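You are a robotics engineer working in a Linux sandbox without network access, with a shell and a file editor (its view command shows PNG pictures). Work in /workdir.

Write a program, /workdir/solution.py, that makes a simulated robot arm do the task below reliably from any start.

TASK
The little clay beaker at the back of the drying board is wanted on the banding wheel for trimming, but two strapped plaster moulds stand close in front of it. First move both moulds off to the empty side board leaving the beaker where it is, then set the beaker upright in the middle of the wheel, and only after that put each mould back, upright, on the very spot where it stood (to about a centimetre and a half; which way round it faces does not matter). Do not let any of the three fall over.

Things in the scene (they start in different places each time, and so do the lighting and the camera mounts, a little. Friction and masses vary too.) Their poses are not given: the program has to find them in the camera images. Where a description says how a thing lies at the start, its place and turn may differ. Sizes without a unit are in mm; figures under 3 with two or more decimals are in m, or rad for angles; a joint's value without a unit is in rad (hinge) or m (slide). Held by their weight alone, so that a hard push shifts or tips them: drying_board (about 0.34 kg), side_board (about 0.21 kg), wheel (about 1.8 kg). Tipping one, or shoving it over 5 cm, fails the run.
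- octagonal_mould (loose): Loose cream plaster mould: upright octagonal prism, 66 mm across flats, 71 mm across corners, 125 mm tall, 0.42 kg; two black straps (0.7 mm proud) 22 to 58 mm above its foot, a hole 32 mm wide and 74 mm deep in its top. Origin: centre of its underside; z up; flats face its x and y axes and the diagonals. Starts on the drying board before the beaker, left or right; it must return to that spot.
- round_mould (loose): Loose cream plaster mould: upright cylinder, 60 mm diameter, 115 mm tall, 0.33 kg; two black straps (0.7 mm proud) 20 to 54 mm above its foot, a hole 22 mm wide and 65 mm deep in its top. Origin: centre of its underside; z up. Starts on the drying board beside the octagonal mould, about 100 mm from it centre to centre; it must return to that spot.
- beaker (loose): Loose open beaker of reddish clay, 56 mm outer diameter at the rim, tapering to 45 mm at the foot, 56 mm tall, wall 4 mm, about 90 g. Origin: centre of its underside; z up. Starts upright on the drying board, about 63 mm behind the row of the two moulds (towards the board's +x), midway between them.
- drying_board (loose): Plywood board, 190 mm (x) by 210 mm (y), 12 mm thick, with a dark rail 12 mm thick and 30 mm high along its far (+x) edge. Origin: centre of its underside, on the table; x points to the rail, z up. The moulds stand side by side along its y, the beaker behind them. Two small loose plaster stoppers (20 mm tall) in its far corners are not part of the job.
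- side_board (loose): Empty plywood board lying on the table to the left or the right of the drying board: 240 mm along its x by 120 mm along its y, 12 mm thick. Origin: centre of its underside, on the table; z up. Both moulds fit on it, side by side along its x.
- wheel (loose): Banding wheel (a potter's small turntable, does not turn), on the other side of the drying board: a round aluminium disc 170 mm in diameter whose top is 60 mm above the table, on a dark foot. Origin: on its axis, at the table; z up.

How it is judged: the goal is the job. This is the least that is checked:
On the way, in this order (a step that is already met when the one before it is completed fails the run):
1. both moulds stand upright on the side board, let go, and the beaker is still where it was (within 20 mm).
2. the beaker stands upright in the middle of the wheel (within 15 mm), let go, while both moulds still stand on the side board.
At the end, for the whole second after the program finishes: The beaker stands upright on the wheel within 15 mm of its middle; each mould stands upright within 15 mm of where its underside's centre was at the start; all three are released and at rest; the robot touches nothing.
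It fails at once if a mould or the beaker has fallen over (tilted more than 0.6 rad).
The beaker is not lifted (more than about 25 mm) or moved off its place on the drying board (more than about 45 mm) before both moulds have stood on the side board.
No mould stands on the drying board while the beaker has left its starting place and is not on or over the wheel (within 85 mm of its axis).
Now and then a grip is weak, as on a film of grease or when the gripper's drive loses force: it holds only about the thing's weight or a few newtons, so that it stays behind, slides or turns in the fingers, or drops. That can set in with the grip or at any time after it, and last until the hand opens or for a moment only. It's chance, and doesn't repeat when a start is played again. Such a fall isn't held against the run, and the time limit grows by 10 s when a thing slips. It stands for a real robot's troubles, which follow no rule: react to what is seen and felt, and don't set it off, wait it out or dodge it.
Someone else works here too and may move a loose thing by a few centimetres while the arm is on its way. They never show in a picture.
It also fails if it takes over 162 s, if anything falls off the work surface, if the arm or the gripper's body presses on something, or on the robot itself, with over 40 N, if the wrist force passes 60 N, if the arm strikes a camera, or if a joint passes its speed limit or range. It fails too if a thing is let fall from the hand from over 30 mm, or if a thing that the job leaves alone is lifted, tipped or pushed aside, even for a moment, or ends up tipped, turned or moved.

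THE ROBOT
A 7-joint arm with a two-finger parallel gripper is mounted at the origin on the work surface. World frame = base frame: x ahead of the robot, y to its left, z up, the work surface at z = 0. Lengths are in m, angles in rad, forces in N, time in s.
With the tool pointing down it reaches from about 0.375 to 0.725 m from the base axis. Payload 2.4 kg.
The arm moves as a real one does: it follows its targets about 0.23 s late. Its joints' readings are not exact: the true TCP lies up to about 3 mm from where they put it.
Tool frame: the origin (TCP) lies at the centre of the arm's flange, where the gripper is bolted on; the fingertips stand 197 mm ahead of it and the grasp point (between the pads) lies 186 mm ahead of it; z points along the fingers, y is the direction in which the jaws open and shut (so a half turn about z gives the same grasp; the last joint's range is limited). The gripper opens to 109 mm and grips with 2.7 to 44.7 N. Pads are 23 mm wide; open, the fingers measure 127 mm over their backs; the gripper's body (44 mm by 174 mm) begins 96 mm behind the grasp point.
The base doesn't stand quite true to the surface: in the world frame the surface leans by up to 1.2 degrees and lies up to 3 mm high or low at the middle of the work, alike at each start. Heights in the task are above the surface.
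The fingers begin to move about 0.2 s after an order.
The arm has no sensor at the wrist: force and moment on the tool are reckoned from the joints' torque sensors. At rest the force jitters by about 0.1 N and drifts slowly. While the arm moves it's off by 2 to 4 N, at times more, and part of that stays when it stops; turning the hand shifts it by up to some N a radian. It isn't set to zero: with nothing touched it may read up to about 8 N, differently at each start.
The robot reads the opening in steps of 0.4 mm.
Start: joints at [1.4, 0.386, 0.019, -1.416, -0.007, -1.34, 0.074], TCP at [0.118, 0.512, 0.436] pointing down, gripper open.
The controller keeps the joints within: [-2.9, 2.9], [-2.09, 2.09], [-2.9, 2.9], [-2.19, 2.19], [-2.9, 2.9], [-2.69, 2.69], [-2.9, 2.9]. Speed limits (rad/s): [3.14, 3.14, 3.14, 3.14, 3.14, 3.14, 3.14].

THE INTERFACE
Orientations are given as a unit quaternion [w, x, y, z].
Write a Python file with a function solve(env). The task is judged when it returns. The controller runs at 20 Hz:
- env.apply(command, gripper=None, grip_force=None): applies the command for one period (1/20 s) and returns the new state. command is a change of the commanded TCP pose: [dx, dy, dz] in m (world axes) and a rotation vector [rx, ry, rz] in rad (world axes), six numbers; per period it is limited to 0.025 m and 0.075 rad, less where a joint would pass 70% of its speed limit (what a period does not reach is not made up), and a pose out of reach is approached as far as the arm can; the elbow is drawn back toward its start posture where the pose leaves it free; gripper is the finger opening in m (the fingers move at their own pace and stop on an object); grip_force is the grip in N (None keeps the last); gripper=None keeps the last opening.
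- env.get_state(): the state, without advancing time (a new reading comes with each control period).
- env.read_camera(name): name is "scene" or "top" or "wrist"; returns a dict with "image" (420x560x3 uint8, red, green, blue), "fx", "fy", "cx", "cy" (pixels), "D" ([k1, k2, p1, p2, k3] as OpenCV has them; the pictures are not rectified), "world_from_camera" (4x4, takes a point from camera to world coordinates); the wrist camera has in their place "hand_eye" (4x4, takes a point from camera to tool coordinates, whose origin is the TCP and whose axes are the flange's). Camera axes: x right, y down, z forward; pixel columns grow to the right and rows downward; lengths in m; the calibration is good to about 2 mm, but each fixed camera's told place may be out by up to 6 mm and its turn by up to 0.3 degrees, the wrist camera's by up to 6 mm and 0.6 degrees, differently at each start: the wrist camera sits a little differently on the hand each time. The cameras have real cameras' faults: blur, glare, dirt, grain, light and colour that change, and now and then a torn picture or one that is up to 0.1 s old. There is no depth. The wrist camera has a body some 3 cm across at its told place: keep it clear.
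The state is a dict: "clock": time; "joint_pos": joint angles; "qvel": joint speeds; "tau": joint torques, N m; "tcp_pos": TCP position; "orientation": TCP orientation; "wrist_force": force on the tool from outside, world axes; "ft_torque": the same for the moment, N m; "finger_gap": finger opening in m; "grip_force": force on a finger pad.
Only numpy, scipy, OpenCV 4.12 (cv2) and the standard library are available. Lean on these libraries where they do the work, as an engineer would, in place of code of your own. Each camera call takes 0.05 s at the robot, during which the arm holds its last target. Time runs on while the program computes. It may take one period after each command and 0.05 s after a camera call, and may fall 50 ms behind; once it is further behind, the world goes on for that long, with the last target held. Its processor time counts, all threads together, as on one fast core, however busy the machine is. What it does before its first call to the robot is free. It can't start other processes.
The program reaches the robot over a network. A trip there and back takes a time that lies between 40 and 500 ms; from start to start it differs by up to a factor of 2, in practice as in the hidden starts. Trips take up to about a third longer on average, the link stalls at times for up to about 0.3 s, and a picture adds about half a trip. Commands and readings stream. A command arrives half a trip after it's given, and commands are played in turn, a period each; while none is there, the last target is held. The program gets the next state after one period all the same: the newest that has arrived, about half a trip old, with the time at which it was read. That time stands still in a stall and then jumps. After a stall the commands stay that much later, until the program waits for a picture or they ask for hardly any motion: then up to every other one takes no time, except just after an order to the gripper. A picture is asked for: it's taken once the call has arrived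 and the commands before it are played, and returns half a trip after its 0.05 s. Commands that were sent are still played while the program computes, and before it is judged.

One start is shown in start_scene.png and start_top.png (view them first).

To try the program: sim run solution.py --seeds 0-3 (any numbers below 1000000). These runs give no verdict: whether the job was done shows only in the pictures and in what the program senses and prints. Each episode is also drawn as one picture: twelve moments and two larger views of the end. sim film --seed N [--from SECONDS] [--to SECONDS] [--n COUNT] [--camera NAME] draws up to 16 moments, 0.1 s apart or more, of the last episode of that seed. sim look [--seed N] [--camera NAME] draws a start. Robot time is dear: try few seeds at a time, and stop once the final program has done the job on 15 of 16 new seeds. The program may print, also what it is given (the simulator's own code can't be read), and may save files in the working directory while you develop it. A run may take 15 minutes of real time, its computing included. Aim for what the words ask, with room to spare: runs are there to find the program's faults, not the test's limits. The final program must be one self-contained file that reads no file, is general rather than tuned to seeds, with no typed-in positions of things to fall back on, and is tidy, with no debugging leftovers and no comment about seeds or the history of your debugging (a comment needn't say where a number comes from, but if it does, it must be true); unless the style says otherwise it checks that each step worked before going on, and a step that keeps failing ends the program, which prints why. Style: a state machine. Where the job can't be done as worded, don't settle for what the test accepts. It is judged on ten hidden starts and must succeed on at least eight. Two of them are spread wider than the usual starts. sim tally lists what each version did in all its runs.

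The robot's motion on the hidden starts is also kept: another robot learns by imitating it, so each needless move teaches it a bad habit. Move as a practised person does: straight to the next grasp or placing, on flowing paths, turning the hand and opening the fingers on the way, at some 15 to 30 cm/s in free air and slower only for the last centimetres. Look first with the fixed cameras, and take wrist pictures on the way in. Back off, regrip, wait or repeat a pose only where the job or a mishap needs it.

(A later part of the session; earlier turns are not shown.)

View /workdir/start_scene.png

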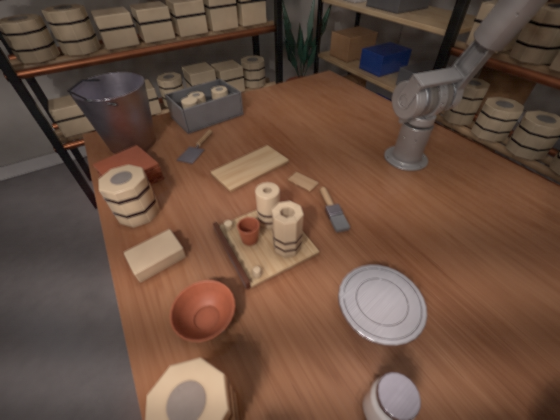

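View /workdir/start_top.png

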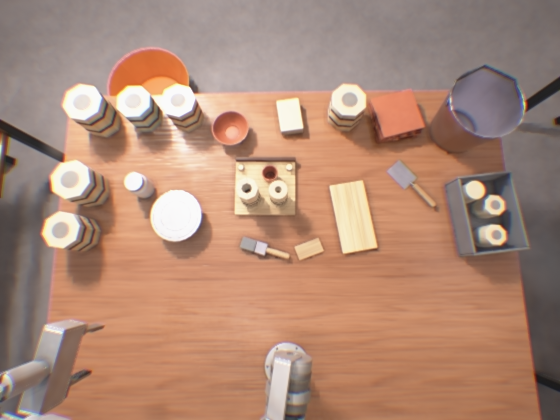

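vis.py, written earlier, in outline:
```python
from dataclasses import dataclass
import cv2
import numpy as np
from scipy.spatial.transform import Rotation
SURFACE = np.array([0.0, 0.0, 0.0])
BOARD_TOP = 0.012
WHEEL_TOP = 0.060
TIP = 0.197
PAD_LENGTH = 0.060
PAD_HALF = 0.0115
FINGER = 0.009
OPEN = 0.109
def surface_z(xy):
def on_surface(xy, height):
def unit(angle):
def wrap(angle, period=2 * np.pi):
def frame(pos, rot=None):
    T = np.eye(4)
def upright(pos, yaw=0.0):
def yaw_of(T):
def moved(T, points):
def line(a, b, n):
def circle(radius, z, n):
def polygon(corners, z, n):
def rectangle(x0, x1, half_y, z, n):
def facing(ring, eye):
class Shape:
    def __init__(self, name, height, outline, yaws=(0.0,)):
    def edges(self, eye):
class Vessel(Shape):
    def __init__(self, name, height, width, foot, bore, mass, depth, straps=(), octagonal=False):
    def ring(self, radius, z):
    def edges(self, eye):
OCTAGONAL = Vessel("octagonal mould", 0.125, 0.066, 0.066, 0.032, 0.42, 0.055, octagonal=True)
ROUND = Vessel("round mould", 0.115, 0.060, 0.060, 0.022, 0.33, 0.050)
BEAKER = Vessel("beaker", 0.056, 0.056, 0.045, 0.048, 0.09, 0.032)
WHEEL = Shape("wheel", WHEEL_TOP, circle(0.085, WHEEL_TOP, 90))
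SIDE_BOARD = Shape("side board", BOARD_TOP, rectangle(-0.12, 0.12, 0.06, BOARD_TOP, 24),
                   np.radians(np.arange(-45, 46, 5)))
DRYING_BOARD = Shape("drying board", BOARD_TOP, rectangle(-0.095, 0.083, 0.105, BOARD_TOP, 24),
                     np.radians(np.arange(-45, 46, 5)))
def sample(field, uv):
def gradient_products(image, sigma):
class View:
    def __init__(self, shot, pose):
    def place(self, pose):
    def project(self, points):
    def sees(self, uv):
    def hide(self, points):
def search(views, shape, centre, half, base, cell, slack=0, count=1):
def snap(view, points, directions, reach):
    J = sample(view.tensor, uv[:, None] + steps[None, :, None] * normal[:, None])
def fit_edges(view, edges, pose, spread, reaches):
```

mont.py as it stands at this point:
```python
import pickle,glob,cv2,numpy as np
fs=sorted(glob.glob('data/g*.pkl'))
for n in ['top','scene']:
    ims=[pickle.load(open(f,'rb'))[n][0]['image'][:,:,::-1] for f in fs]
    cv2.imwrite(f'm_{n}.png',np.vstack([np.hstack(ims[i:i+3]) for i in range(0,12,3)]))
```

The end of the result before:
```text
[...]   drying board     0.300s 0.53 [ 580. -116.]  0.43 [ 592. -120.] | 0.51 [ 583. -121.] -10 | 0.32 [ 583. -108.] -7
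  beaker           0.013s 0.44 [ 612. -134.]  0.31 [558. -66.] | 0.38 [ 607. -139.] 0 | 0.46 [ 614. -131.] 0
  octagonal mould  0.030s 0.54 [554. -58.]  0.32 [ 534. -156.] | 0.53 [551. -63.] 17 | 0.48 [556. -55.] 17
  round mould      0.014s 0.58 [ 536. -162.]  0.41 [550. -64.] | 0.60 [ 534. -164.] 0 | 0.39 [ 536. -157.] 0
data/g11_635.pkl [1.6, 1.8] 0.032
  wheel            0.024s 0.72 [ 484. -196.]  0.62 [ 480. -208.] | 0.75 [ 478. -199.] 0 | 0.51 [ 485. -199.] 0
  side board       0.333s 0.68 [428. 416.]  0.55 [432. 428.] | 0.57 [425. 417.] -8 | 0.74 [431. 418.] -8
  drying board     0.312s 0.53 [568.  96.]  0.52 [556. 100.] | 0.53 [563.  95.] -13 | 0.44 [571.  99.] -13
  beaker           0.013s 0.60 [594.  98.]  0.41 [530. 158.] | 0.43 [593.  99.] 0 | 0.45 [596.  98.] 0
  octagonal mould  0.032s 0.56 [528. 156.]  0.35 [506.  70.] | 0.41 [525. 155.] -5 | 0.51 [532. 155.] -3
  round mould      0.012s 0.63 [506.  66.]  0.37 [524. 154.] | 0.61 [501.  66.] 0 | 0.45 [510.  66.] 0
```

```bash
cd /workdir; cat >> vis.py <<'E'


def finger_edges(gap):
    """Outline of both fingers in the tool frame, as the wrist camera sees them."""
    parts = []
    for side in (-1, 1):
        pad, back = side * gap / 2, side * (gap / 2 + FINGER)
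        parts += [line([-PAD_HALF, pad, TIP], [PAD_HALF, pad, TIP], 16),
                  line([-PAD_HALF, pad, TIP - 0.05], [-PAD_HALF, pad, TIP], 20),
                  line([PAD_HALF, back, TIP - 0.06], [PAD_HALF, back, TIP], 20)]
    return np.vstack(parts)
E
cat > t2.py <<'E'
import pickle,glob,time,sys
from vis import *
fs=sorted(glob.glob('data/g*.pkl'));ims=[]
for f in fs:
    d=pickle.load(open(f,'rb')); c=d['wrist'][0]
    v=View(c,c['hand_eye']); E=finger_edges(0.109)
    best=max((fit_edges(v,E,frame([x,y,0]),[.004]*3+[.006]*3,(8,5,3,2)) for x in(-.005,0,.005) for y in (-.005,0,.005)),key=lambda r:r[1])
    T,q=best
    print(round(q,2),np.round(T[:3,3]*1000,1),np.round(Rotation.from_matrix(T[:3,:3]).as_rotvec(degrees=True),2),np.round(1000*(moved(T,np.array([0,0,.19]))-[0,0,.19]),1))
    im=cv2.undistort(c['image'][:,:,::-1],v.K,np.array(c['D'],float))
    im=(255*(im/255.)**0.6).astype(np.uint8)
    im=cv2.resize(im,None,fx=3,fy=3,interpolation=cv2.INTER_CUBIC)
    for p in v.project(moved(T,E[:,:3])): cv2.circle(im,tuple(((p+.5)*3).astype(int)),1,(0,255,0),-1)
    ims.append(np.hstack([im[570:1110,0:420],im[570:1110,1050:1470]]))
cv2.imwrite('m.png',np.vstack([np.hstack(ims[i:i+2]) for i in (0,2,4)]))
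E
python3 t2.py
cat > probe.py <<'E'
import sys,pickle; sys.path.insert(0,'/workdir')
exec(open('/workdir/vis.py').read())
def solve(env):
    log=[];shots=[]
    s=env.get_state(); st={'p':s['tcp_pos'].copy(),'R':Rotation.from_quat(s['orientation'],scalar_first=True)}
    V=[View(c,c['world_from_camera']) for c in (env.read_camera('top'),env.read_camera('scene'))]
    W=search(V,WHEEL,(0.52,0),(0.25,0.5),0,0.006,1)[0][1][:3,3]
    S=search(V,SIDE_BOARD,(0.52,0),(0.25,0.5),0,0.006,1)[0][1]
    D=search(V,DRYING_BOARD,(0.52,0),(0.25,0.5),0,0.006,1)[0][1]
    def down(y): return Rotation.from_euler('z',y)*Rotation.from_euler('x',np.pi)
    def step(p,R,**k):
        s=env.apply(np.r_[p-st['p'],(R*st['R'].inv()).as_rotvec()],**k); st['p']=p.copy();st['R']=R
        log.append((p.copy(),R.as_quat(),s)); return s
    def go(p,yaw,v=0.2,**k):
        p=np.array(p,float);p0=st['p'].copy();R0=st['R'];rv=(down(yaw)*R0.inv()).as_rotvec()
        n=int(max(np.linalg.norm(p-p0)/v,np.linalg.norm(rv)/0.8,0.4)*20*1.5)
        for i in range(1,n+1):
            u=i/n;u=u*u*(3-2*u); step(p0+u*(p-p0),Rotation.from_rotvec(u*rv)*R0,**k)
    def wait(n):
        for i in range(n): s=step(st['p'],st['R'])
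        return s
    def touch(xy,h):
        go([*xy,h+TIP+0.018],1.4)
        fs=[]
        for i in range(80):
            s=step(st['p']-[0,0,0.0005],st['R']);fs.append(s['wrist_force'][2])
            if i>12 and fs[-1]-np.median(fs[8:13])>6: break
        a=s['tcp_pos'].copy();s=wait(8)
        print('touch',np.round(a,4),np.round(s['tcp_pos'],4),'cmd',np.round(st['p'],4),'h',h,'z0',round(s['tcp_pos'][2]-TIP-h,4),np.round(fs[-8:],1),s['wrist_force'])
        go([*xy,0.42],1.4)
    def shot():
        wait(8);c=env.read_camera('wrist');shots.append((c,env.get_state()))
    go([*W[:2],0.40],1.4);shot();go([*W[:2],0.39],1.4,gripper=0.0)
    touch(W[:2],0.06)
    xy=moved(D,np.array([-.035,0,0]))[:2]
    go([*xy,0.42],1.4,gripper=0.109);shot()
    for sx in(-.08,.08):
        xy=moved(S,np.array([sx,0,0]))[:2]
        go([*xy,0.42],1.4,gripper=0.0);touch(xy,0.012)
    for xy in [moved(D,np.array([0.05,-.16,0]))[:2],moved(D,np.array([0.05,.16,0]))[:2],(0.2,0.35)]:
        go([*xy,0.42],1.4);touch(xy,0)
    pickle.dump((log,shots),open('/workdir/probe.pkl','wb'))
E
sim run probe.py --seeds 2
```

View /workdir/m.png

```text
0.67 [-1.5  2.3 -3.8] [ 0.33 -0.13 -0.29] [-2.   1.2 -3.8]
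0.58 [-0.9 -4.  -3.2] [ 0.18  0.   -0.11] [-0.9 -4.6 -3.2]
0.65 [-2.6 -0.2 -1.1] [-0.21 -0.07  0.24] [-2.9  0.5 -1.1]
0.68 [3.1 0.3 2.6] [ 0.18 -0.14 -0.26] [ 2.6 -0.3  2.6]
0.65 [5.8 0.7 0.5] [-0.12 -0.01  0.12] [5.8 1.1 0.5]
0.65 [ 2.   0.2 -4.6] [ 0.17 -0.11 -0.15] [ 1.6 -0.3 -4.6]
0.59 [ 1.2  2.  -6.6] [ 0.22 -0.04 -0.13] [ 1.   1.3 -6.6]
0.64 [ 1.5 -1.8 -3.3] [ 0.05 -0.19 -0.2 ] [ 0.8 -1.9 -3.3]
0.62 [ 0.3 -3.2 -3.3] [-0.22 -0.12  0.24] [-0.1 -2.4 -3.3]
0.63 [ 1.6  1.9 -3.8] [-0.04 -0.05 -0.01] [ 1.4  2.1 -3.8]
0.68 [-1.5 -3.5  0.5] [ 0.26 -0.1  -0.18] [-1.8 -4.4  0.5]
0.68 [-2.7  0.7  0.4] [-0.31 -0.2   0.16] [-3.3  1.7  0.4]
seed 2: ran (54.58 s, 0.23 s of it while the program computed)
  peaks (forces smoothed over 0.04 s; joint_speed as a share of its limit): {'wrist_N': 48.74, 'joint_speed': 0.19}; upsets: ['side_board was moved 19 mm at 16.0 s']
  printed:
    touch [0.5047 0.3956 0.2574] [0.5045 0.3956 0.2572] cmd [0.502  0.396  0.2505] h 0.06 z0 0.0002 [-2.3 -2.4 -2.  -2.2 -1.5  0.7  4.5  6.2] [-5.64589126 -4.18456084 19.26744215]
    touch [ 0.402  -0.1965  0.2112] [ 0.402  -0.1961  0.2109] cmd [ 0.3992 -0.1961  0.2055] h 0.012 z0 0.0019 [-0.7 -1.  -1.4 -1.4 -1.1 -1.1 -1.7  3.7] [-5.01671039  5.57382155 27.84166749]
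    touch [ 0.5595 -0.2242  0.2097] [ 0.5596 -0.2239  0.2095] cmd [ 0.5568 -0.2239  0.2035] h 0.012 z0 0.0005 [-2.4 -1.9 -0.8 -0.9 -1.2  1.4  3.7  6.8] [-5.4266815   1.03300528 20.73094104]
    touch [ 0.6342 -0.1065  0.1967] [ 0.6342 -0.106   0.1965] cmd [ 0.6315 -0.1063  0.189 ] h 0 z0 -0.0005 [-1.3 -1.2 -1.3 -1.7 -1.   1.4  3.3  6.7] [-7.80030395  0.45621291 21.8129177 ]
    touch [0.6897 0.2086 0.1956] [0.6896 0.2087 0.1955] cmd [0.687  0.2089 0.188 ] h 0 z0 -0.0015 [-1.7 -1.4 -1.7 -1.7 -0.4  1.   3.1  5.3] [-7.29654928 -1.50279931 16.97924887]
    touch [0.2027 0.3497 0.2005] [0.2026 0.3495 0.2002] cmd [0.2    0.35   0.1945] h 0 z0 0.0032 [-1.4 -1.8 -2.2 -1.6 -2.1 -1.7 -1.3  3.8] [-6.37037491 -2.9455032  41.53871864]
seed 2 drawn, picture: /workdir/pics/film_13_2.png
1 run
```

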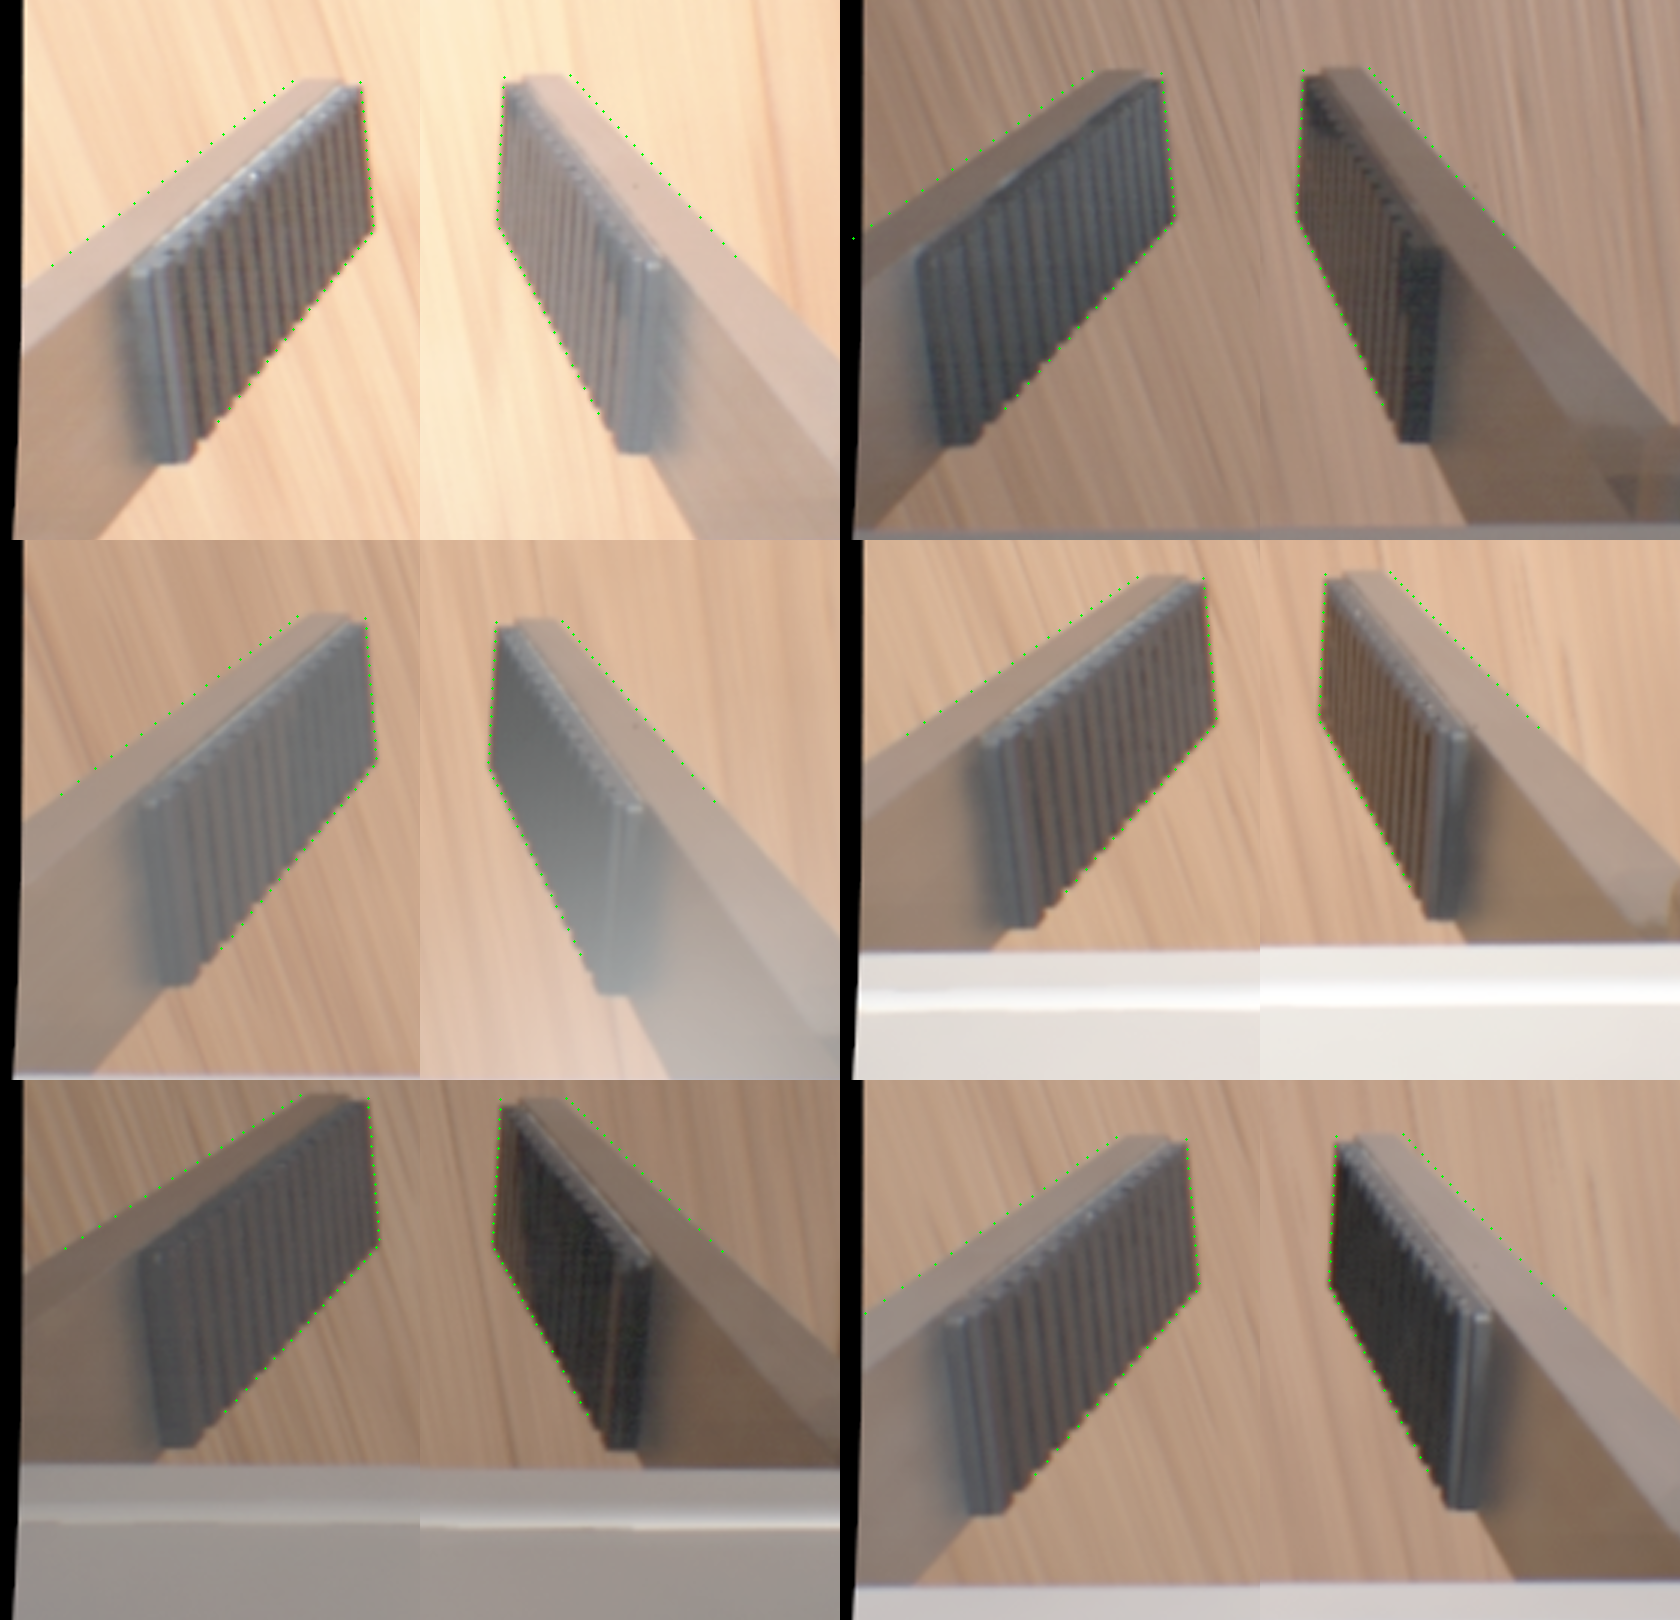

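```bash
cd /workdir; cat > t3.py <<'E'
import pickle
from vis import *
log,shots=pickle.load(open('probe.pkl','rb'))
cv2.imwrite('m.png',np.hstack([c['image'][:,:,::-1] for c,s in shots]))
np.set_printoptions(precision=4,suppress=True,linewidth=170)
for i in list(range(0,110,3))+list(range(110,260,3)):
    p,q,s=log[i]; print(i,round(s['clock'],3),p,(s['tcp_pos']-p)*1000,np.round((Rotation.from_quat(s['orientation'],scalar_first=True)*Rotation.from_quat(q).inv()).as_rotvec(degrees=True),2),np.round(s['wrist_force'],1),round(s['finger_gap'],4),round(s['grip_force'],1))
for c,s in shots: print(s['clock'])
X=np.array([[.5045,.3956,.2],[.402,-.196,1.9],[.5596,-.224,.5],[.634,-.106,-.5],[.69,.209,-1.5],[.2026,.35,3.2]])
A=np.c_[np.ones(6),X[:,:2]];k=np.linalg.lstsq(A,X[:,2],rcond=None)[0];print(k,A@k-X[:,2])
Q=np.array([s['joint_pos'] for _,_,s in log]);P=np.array([s['tcp_pos'] for _,_,s in log])
print(Q.min(0),Q.max(0))
a=Q[:,1];b=Q[:,1]-Q[:,3];r=np.hypot(P[:,0],P[:,1])
print(np.linalg.lstsq(np.c_[np.sin(a),np.sin(b),np.cos(a),np.cos(b),np.ones(len(a))],r,rcond=None)[:2],np.linalg.lstsq(np.c_[np.cos(a),np.cos(b),np.sin(a),np.sin(b),np.ones(len(a))],P[:,2],rcond=None)[:2])
E
python3 t3.py
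```

View /workdir/m.png

View /workdir/pics/film_13_2.png

```text
0 0.675 [0.1152 0.5119 0.4346] [-0.3628  0.0966  0.0422] [ 0.    0.01 -0.  ] [ 0.5 -0.4 -2.6] 0.109 0.0
3 0.833 [0.1198 0.5106 0.4342] [-4.9673  1.4778  0.4539] [ 0.    0.01 -0.03] [ 0.5 -0.8 -2.4] 0.109 0.0
6 0.983 [0.1294 0.5077 0.4333] [-13.0296   3.9559   1.3593] [-0.   -0.01 -0.12] [-0.3 -0.3 -1.6] 0.109 0.0
9 1.125 [0.1435 0.5034 0.4321] [-21.2506   6.6125   2.7437] [-0.02 -0.1  -0.32] [-2.1 -2.1 -1.4] 0.109 0.0
12 1.275 [0.1615 0.4981 0.4305] [-29.2725   9.5945   4.4735] [ 0.1  -0.2  -0.46] [-1.1  0.5 -2.9] 0.109 0.0
15 1.433 [0.1827 0.4917 0.4286] [-35.7759  11.3667   5.5229] [ 0.13 -0.24 -0.56] [-0.8 -1.5 -3.1] 0.109 0.0
18 1.575 [0.2067 0.4845 0.4264] [-43.258   13.1399   7.0976] [ 0.21 -0.25 -0.65] [-1.9  0.  -1.5] 0.109 0.0
21 1.725 [0.2328 0.4767 0.4241] [-48.6999  14.5915   7.2564] [ 0.11 -0.22 -0.71] [-1.7 -0.3 -4.4] 0.109 0.0
24 1.883 [0.2605 0.4684 0.4216] [-51.8181  14.7524   6.2996] [-0.11 -0.14 -0.74] [-1.7 -0.1 -2.2] 0.109 0.0
27 2.033 [0.2891 0.4598 0.419 ] [-54.8558  15.4276   6.4643] [-0.21 -0.1  -0.77] [-0.8 -0.2 -3.1] 0.109 0.0
30 2.183 [0.3181 0.4511 0.4165] [-56.6158  16.0419   6.6437] [-0.2  -0.09 -0.78] [-1.8 -0.4 -1.9] 0.109 0.0
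33 2.325 [0.3469 0.4425 0.4139] [-58.6916  16.869    6.8563] [-0.14 -0.1  -0.8 ] [-2.1 -0.1 -1.2] 0.109 0.0
36 2.467 [0.3749 0.4341 0.4114] [-59.6123  17.1357   6.9734] [-0.14 -0.1  -0.82] [-1.2 -0.3 -3.8] 0.109 0.0
39 2.633 [0.4016 0.4261 0.409 ] [-54.1013  15.1054   6.6055] [-0.14 -0.09 -0.9 ] [ 0.3 -1.6 -2.7] 0.109 0.0
42 2.783 [0.4264 0.4187 0.4068] [-51.0857  14.1549   6.3393] [-0.13 -0.07 -0.89] [-1.  -0.5 -2.9] 0.109 0.0
45 2.917 [0.4486 0.412  0.4048] [-49.6682  13.6676   6.2429] [-0.13 -0.07 -0.88] [-0.1 -0.1 -3.3] 0.109 0.0
48 3.083 [0.4677 0.4063 0.4031] [-41.1853  11.5108   5.5434] [-0.1  -0.1  -0.78] [-0.5 -1.3 -2.8] 0.109 0.0
51 3.233 [0.4832 0.4016 0.4017] [-34.3065  10.3475   4.7727] [-0.03 -0.15 -0.67] [-1.4 -1.  -2.3] 0.109 0.0
54 3.358 [0.4944 0.3983 0.4007] [-29.2567   9.1955   4.1709] [-0.01 -0.17 -0.6 ] [-0.7  0.7 -2.6] 0.109 0.0
57 3.533 [0.5007 0.3964 0.4001] [-16.9287   5.433    3.0047] [ 0.02 -0.19 -0.53] [-1.3 -1.1 -2.3] 0.109 0.0
60 3.683 [0.502 0.396 0.4  ] [-6.093   1.3625  2.0879] [ 0.03 -0.2  -0.57] [-1.2 -1.1 -2.7] 0.109 0.0
63 3.825 [0.502 0.396 0.4  ] [ 0.2934 -0.7927  1.5368] [ 0.04 -0.21 -0.58] [-2.1  0.4 -1.5] 0.109 0.0
66 3.983 [0.502 0.396 0.4  ] [ 2.0571 -0.4987  1.3532] [ 0.05 -0.21 -0.41] [-1.4 -0.4 -1.6] 0.109 0.0
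69 4.317 [0.502  0.396  0.3993] [0.9024 1.9053 1.9481] [ 0.05 -0.18 -0.03] [ 0.9 -1.  -1.7] 0.109 0.0
72 4.475 [0.502  0.396  0.3962] [2.0298 0.5536 4.9806] [ 0.03 -0.2  -0.21] [ 1.9  0.5 -1.1] 0.109 0.0
75 4.617 [0.502  0.396  0.3926] [2.904  0.2324 8.4869] [ 0.15 -0.34 -0.3 ] [ 0.9  0.4 -0.8] 0.0986 0.0
78 4.733 [0.502  0.396  0.3902] [ 2.9918 -0.0837  8.6392] [ 0.12 -0.3  -0.33] [ 1.3 -0.1 -1. ] 0.0823 0.0
81 4.925 [0.502  0.396  0.3856] [ 2.8782 -0.3177  8.7744] [ 0.06 -0.23 -0.34] [ 0.5 -0.9 -1.3] 0.0539 0.0
84 5.075 [0.502 0.396 0.366] [ 2.8144 -0.3576 26.6429] [ 0.05 -0.22 -0.34] [ 0.5 -0.2 -1.5] 0.0318 0.0
87 5.2 [0.502  0.396  0.3376] [ 2.7893 -0.3569 53.6848] [ 0.06 -0.24 -0.34] [-0.2 -0.6 -0.9] 0.0136 0.0
90 5.375 [0.502  0.396  0.3079] [ 2.7786 -0.1692 73.1199] [ 0.08 -0.25 -0.32] [-1.6  0.1 -0.6] 0.0004 0.0
93 5.508 [0.502  0.396  0.2845] [ 2.8881  0.1226 78.8796] [ 0.08 -0.21 -0.28] [-1.  -0.8 -1.8] 0.0004 0.0
96 5.675 [0.502 0.396 0.275] [ 3.5514 -0.388  59.0448] [ 0.03 -0.2  -0.34] [ 0.3 -1.5 -0.8] 0.0004 0.0
99 5.825 [0.502  0.396  0.2735] [ 3.7668 -0.7767 33.7567] [ 0.   -0.17 -0.37] [-0.6 -1.7 -0.2] 0.0004 0.0
102 5.967 [0.502 0.396 0.272] [ 3.5523 -0.9447 16.4719] [-0.01 -0.14 -0.38] [-0.1  0.  -1.5] 0.0004 0.0
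105 6.125 [0.502  0.396  0.2705] [ 3.2226 -0.7725  8.6306] [ 0.03 -0.19 -0.38] [-0.1 -0.6 -1.3] 0.0004 0.0
108 6.267 [0.502 0.396 0.269] [ 2.9234 -0.5071  6.7432] [ 0.07 -0.21 -0.37] [ 1.2 -1.8 -1.9] 0.0004 0.0
110 6.367 [0.502 0.396 0.268] [ 2.8391 -0.4898  6.2287] [ 0.07 -0.21 -0.38] [ 1.  -2.  -2.2] 0.0004 0.0
113 6.5 [0.502  0.396  0.2665] [ 2.8632 -0.5955  6.1248] [ 0.04 -0.23 -0.38] [-1.2 -1.7 -2.4] 0.0004 0.0
116 6.667 [0.502 0.396 0.265] [ 2.6844 -0.3807  5.7934] [ 0.03 -0.23 -0.35] [-0.8 -0.8 -1.8] 0.0004 0.0
119 6.825 [0.502  0.396  0.2635] [2.3894 0.037  5.6241] [ 0.03 -0.22 -0.3 ] [ 0.7 -1.1 -1.3] 0.0004 0.0
122 6.95 [0.502 0.396 0.262] [2.2161 0.2755 5.8499] [ 0.04 -0.22 -0.27] [ 0.2 -0.3 -1.5] 0.0004 0.0
125 7.125 [0.502  0.396  0.2605] [2.3502 0.1159 5.5878] [ 0.04 -0.21 -0.29] [-0.7 -0.7 -1. ] 0.0004 0.0
128 7.267 [0.502 0.396 0.259] [ 2.5631 -0.1573  5.6539] [ 0.04 -0.21 -0.32] [-2.  -0.1 -0.7] 0.0004 0.0
131 7.417 [0.502  0.396  0.2575] [ 2.684  -0.3093  5.6541] [ 0.04 -0.21 -0.33] [-0.8  0.6 -1.2] 0.0004 0.0
134 7.575 [0.502 0.396 0.256] [ 2.7365 -0.3754  5.574 ] [ 0.04 -0.21 -0.34] [-1.3 -0.2 -1.4] 0.0004 0.0
137 7.725 [0.502  0.396  0.2545] [ 2.7379 -0.3719  5.5697] [ 0.04 -0.21 -0.34] [-0.7 -1.  -2.7] 0.0004 0.0
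140 7.858 [0.502 0.396 0.253] [ 2.7284 -0.3673  5.7268] [ 0.04 -0.21 -0.34] [-0.9 -0.6 -2. ] 0.0004 0.0
143 8.017 [0.502  0.396  0.2515] [ 2.7217 -0.3628  5.9639] [ 0.04 -0.22 -0.34] [-0.6 -1.8  0.7] 0.0004 1.0
146 8.167 [0.502  0.396  0.2505] [ 2.6545 -0.3752  6.863 ] [ 0.04 -0.24 -0.33] [-2.6 -2.4  8. ] 0.0004 4.6
149 8.317 [0.502  0.396  0.2505] [ 2.5669 -0.4016  6.8024] [ 0.05 -0.26 -0.33] [-4.3 -3.1 13.2] 0.0004 7.3
152 8.475 [0.502  0.396  0.2505] [ 2.4863 -0.4223  6.7355] [ 0.06 -0.29 -0.32] [-5.4 -3.9 18.5] 0.0004 9.9
155 8.617 [0.502  0.396  0.2536] [ 2.4403 -0.4004  3.6325] [ 0.05 -0.3  -0.31] [-6.3 -4.6 20.5] 0.0004 11.0
158 8.767 [0.502  0.396  0.2681] [  2.4224  -0.3703 -10.9214] [ 0.04 -0.31 -0.31] [-6.5 -4.9 21.1] 0.0004 11.3
161 8.925 [0.502  0.396  0.2915] [  2.5301  -0.2981 -34.1006] [ 0.02 -0.27 -0.31] [-0.7 -2.1  6.9] 0.0004 4.4
164 9.075 [0.502  0.396  0.3201] [  1.8658  -0.8858 -55.9586] [-0.33  0.23 -0.34] [-1.6  0.3 -4.1] 0.0004 0.0
167 9.225 [0.502  0.396  0.3504] [  2.8602  -0.2362 -63.701 ] [-0.09 -0.04 -0.37] [-0.1 -1.2 -5.2] 0.0004 0.0
170 9.375 [0.502 0.396 0.379] [  3.0733  -0.0735 -65.5631] [-0.07 -0.06 -0.36] [-1.1  0.4 -3.4] 0.0004 0.0
173 9.517 [0.502  0.396  0.4024] [  3.1192  -0.0465 -61.4983] [-0.11 -0.02 -0.34] [-0.3 -1.6 -4.1] 0.0004 0.0
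176 9.617 [0.502  0.396  0.4169] [  3.1857   0.031  -56.9197] [-0.1  -0.03 -0.34] [-0.8 -0.2 -2.9] 0.0004 0.0
179 9.817 [0.5021 0.3956 0.42  ] [  3.0988   0.3848 -26.9352] [-0.08 -0.07 -0.34] [-0.8 -0.7 -3.9] 0.0004 0.0
182 9.975 [0.5033 0.39   0.42  ] [  1.673    5.8447 -10.4801] [-0.05 -0.1  -0.34] [ 0.8 -2.4 -3.7] 0.0004 0.0
185 10.125 [0.5059 0.3784 0.42  ] [-1.0099 16.8043 -2.7751] [ 0.   -0.15 -0.37] [ 0.6 -1.  -4.9] 0.0004 0.0
188 10.267 [0.5096 0.3617 0.42  ] [-3.7118 30.2361  0.5304] [ 0.1  -0.27 -0.32] [-0.3  0.  -4.9] 0.0151 0.0
191 10.417 [0.5143 0.3407 0.42  ] [-6.4476 42.8472  1.5716] [ 0.2  -0.36 -0.24] [-0.1  0.3 -2.9] 0.0369 0.0
194 10.575 [0.5198 0.3163 0.42  ] [-8.5109 51.6135  1.4745] [ 0.1  -0.28 -0.28] [-0.5  0.3 -4. ] 0.0601 0.0
197 10.725 [0.5258 0.2893 0.42  ] [-10.1943  59.3633   1.4524] [ 0.06 -0.25 -0.32] [-0.7  0.7 -3.4] 0.0823 0.0
200 10.875 [0.5322 0.2606 0.42  ] [-11.4498  65.2293   1.438 ] [ 0.04 -0.23 -0.33] [-1.2  0.8 -4.5] 0.104 0.0
203 11.025 [0.5388 0.231  0.42  ] [-12.3048  69.0591   1.4296] [ 0.02 -0.2  -0.34] [-1.2 -0.4 -2.3] 0.1086 0.0
206 11.158 [0.5454 0.2015 0.42  ] [-13.5531  73.9183   1.4508] [-0.03 -0.12 -0.35] [ 0.8  0.7 -2.7] 0.109 0.0
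209 11.317 [0.5517 0.1728 0.42  ] [-13.1818  72.0733   1.4723] [-0.04 -0.1  -0.36] [-1.7 -2.  -2.4] 0.109 0.0
212 11.467 [0.5578 0.1458 0.42  ] [-12.6756  69.7034   1.4957] [-0.04 -0.1  -0.37] [ 0.1 -0.5 -2.9] 0.109 0.0
215 11.625 [0.5632 0.1214 0.42  ] [-11.3901  63.6053   1.5028] [-0.03 -0.1  -0.38] [ 0.8  1.5 -2.8] 0.109 0.0
218 11.775 [0.5679 0.1004 0.42  ] [-10.0186  57.0231   1.5108] [-0.03 -0.1  -0.39] [ 0.7  0.5 -2.1] 0.109 0.0
221 11.908 [0.5716 0.0837 0.42  ] [-8.7128 50.7228  1.5054] [-0.02 -0.1  -0.43] [-0.4 -0.2 -1.9] 0.109 0.0
224 12.075 [0.5742 0.0721 0.42  ] [-5.6098 35.4123  1.5289] [ 0.01 -0.15 -0.62] [ 0.2 -0.7 -4.1] 0.109 0.0
227 12.217 [0.5754 0.0665 0.42  ] [-3.924  24.4866  1.751 ] [ 0.03 -0.18 -0.58] [ 0.2 -0.1 -2.3] 0.109 0.0
230 12.367 [0.5755 0.0661 0.42  ] [-0.8449 11.9782  2.2646] [ 0.05 -0.29 -0.41] [-0.2  1.3 -2. ] 0.109 0.0
233 12.525 [0.5755 0.0661 0.42  ] [1.371  3.505  1.7384] [ 0.04 -0.25 -0.41] [-0.  -0.2 -3.1] 0.109 0.0
236 12.675 [0.5755 0.0661 0.42  ] [2.2152 0.7678 1.4019] [ 0.07 -0.21 -0.39] [-1.4 -0.5 -2.3] 0.109 0.0
239 13.067 [0.5735 0.063  0.42  ] [4.8048 2.8972 1.2163] [ 0.05 -0.21 -0.31] [-1.  -0.3 -2.6] 0.109 0.0
242 13.217 [0.5676 0.0544 0.42  ] [10.6985 11.3174  1.1904] [ 0.05 -0.21 -0.31] [-1.6 -0.5 -2.4] 0.1086 0.0
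245 13.367 [0.5586 0.0409 0.42  ] [17.8713 23.6514 -0.0897] [ 0.1  -0.28 -0.  ] [-0.3  0.9 -2.2] 0.092 0.0
248 13.525 [0.5469 0.0235 0.42  ] [22.9819 30.5734  0.4863] [ 0.04 -0.24 -0.09] [ 0.3  1.1 -2.6] 0.0687 0.0
251 13.675 [0.5331 0.003  0.42  ] [27.6065 36.48    1.0833] [ 0.03 -0.24 -0.24] [ 2.   0.5 -2.8] 0.0466 0.0
254 13.817 [ 0.5178 -0.0198  0.42  ] [32.1404 42.7344  1.3931] [ 0.02 -0.22 -0.31] [ 1.  -0.1 -2.3] 0.026 0.0
257 13.975 [ 0.5014 -0.0442  0.42  ] [34.6744 46.3019  1.4698] [ 0.03 -0.21 -0.33] [ 0.4  1.  -3.4] 0.0039 0.0
4.225
12.925
[ 5.686  -9.941  -1.3201] [-0.0514  0.0485 -0.0813  0.0234  0.0508  0.01  ]
[-0.3556  0.1383 -0.1178 -2.0992 -0.1428 -1.6828 -1.8319] [ 1.4024  0.9797  0.1862 -0.5952  0.0655 -0.5606  0.0729]
(array([ 0.4606,  0.3561, -0.0304,  0.0092,  0.0352]), array([0.0074])) (array([0.4903, 0.3497, 0.006 , 0.0034, 0.0564]), array([0.0006]))
```

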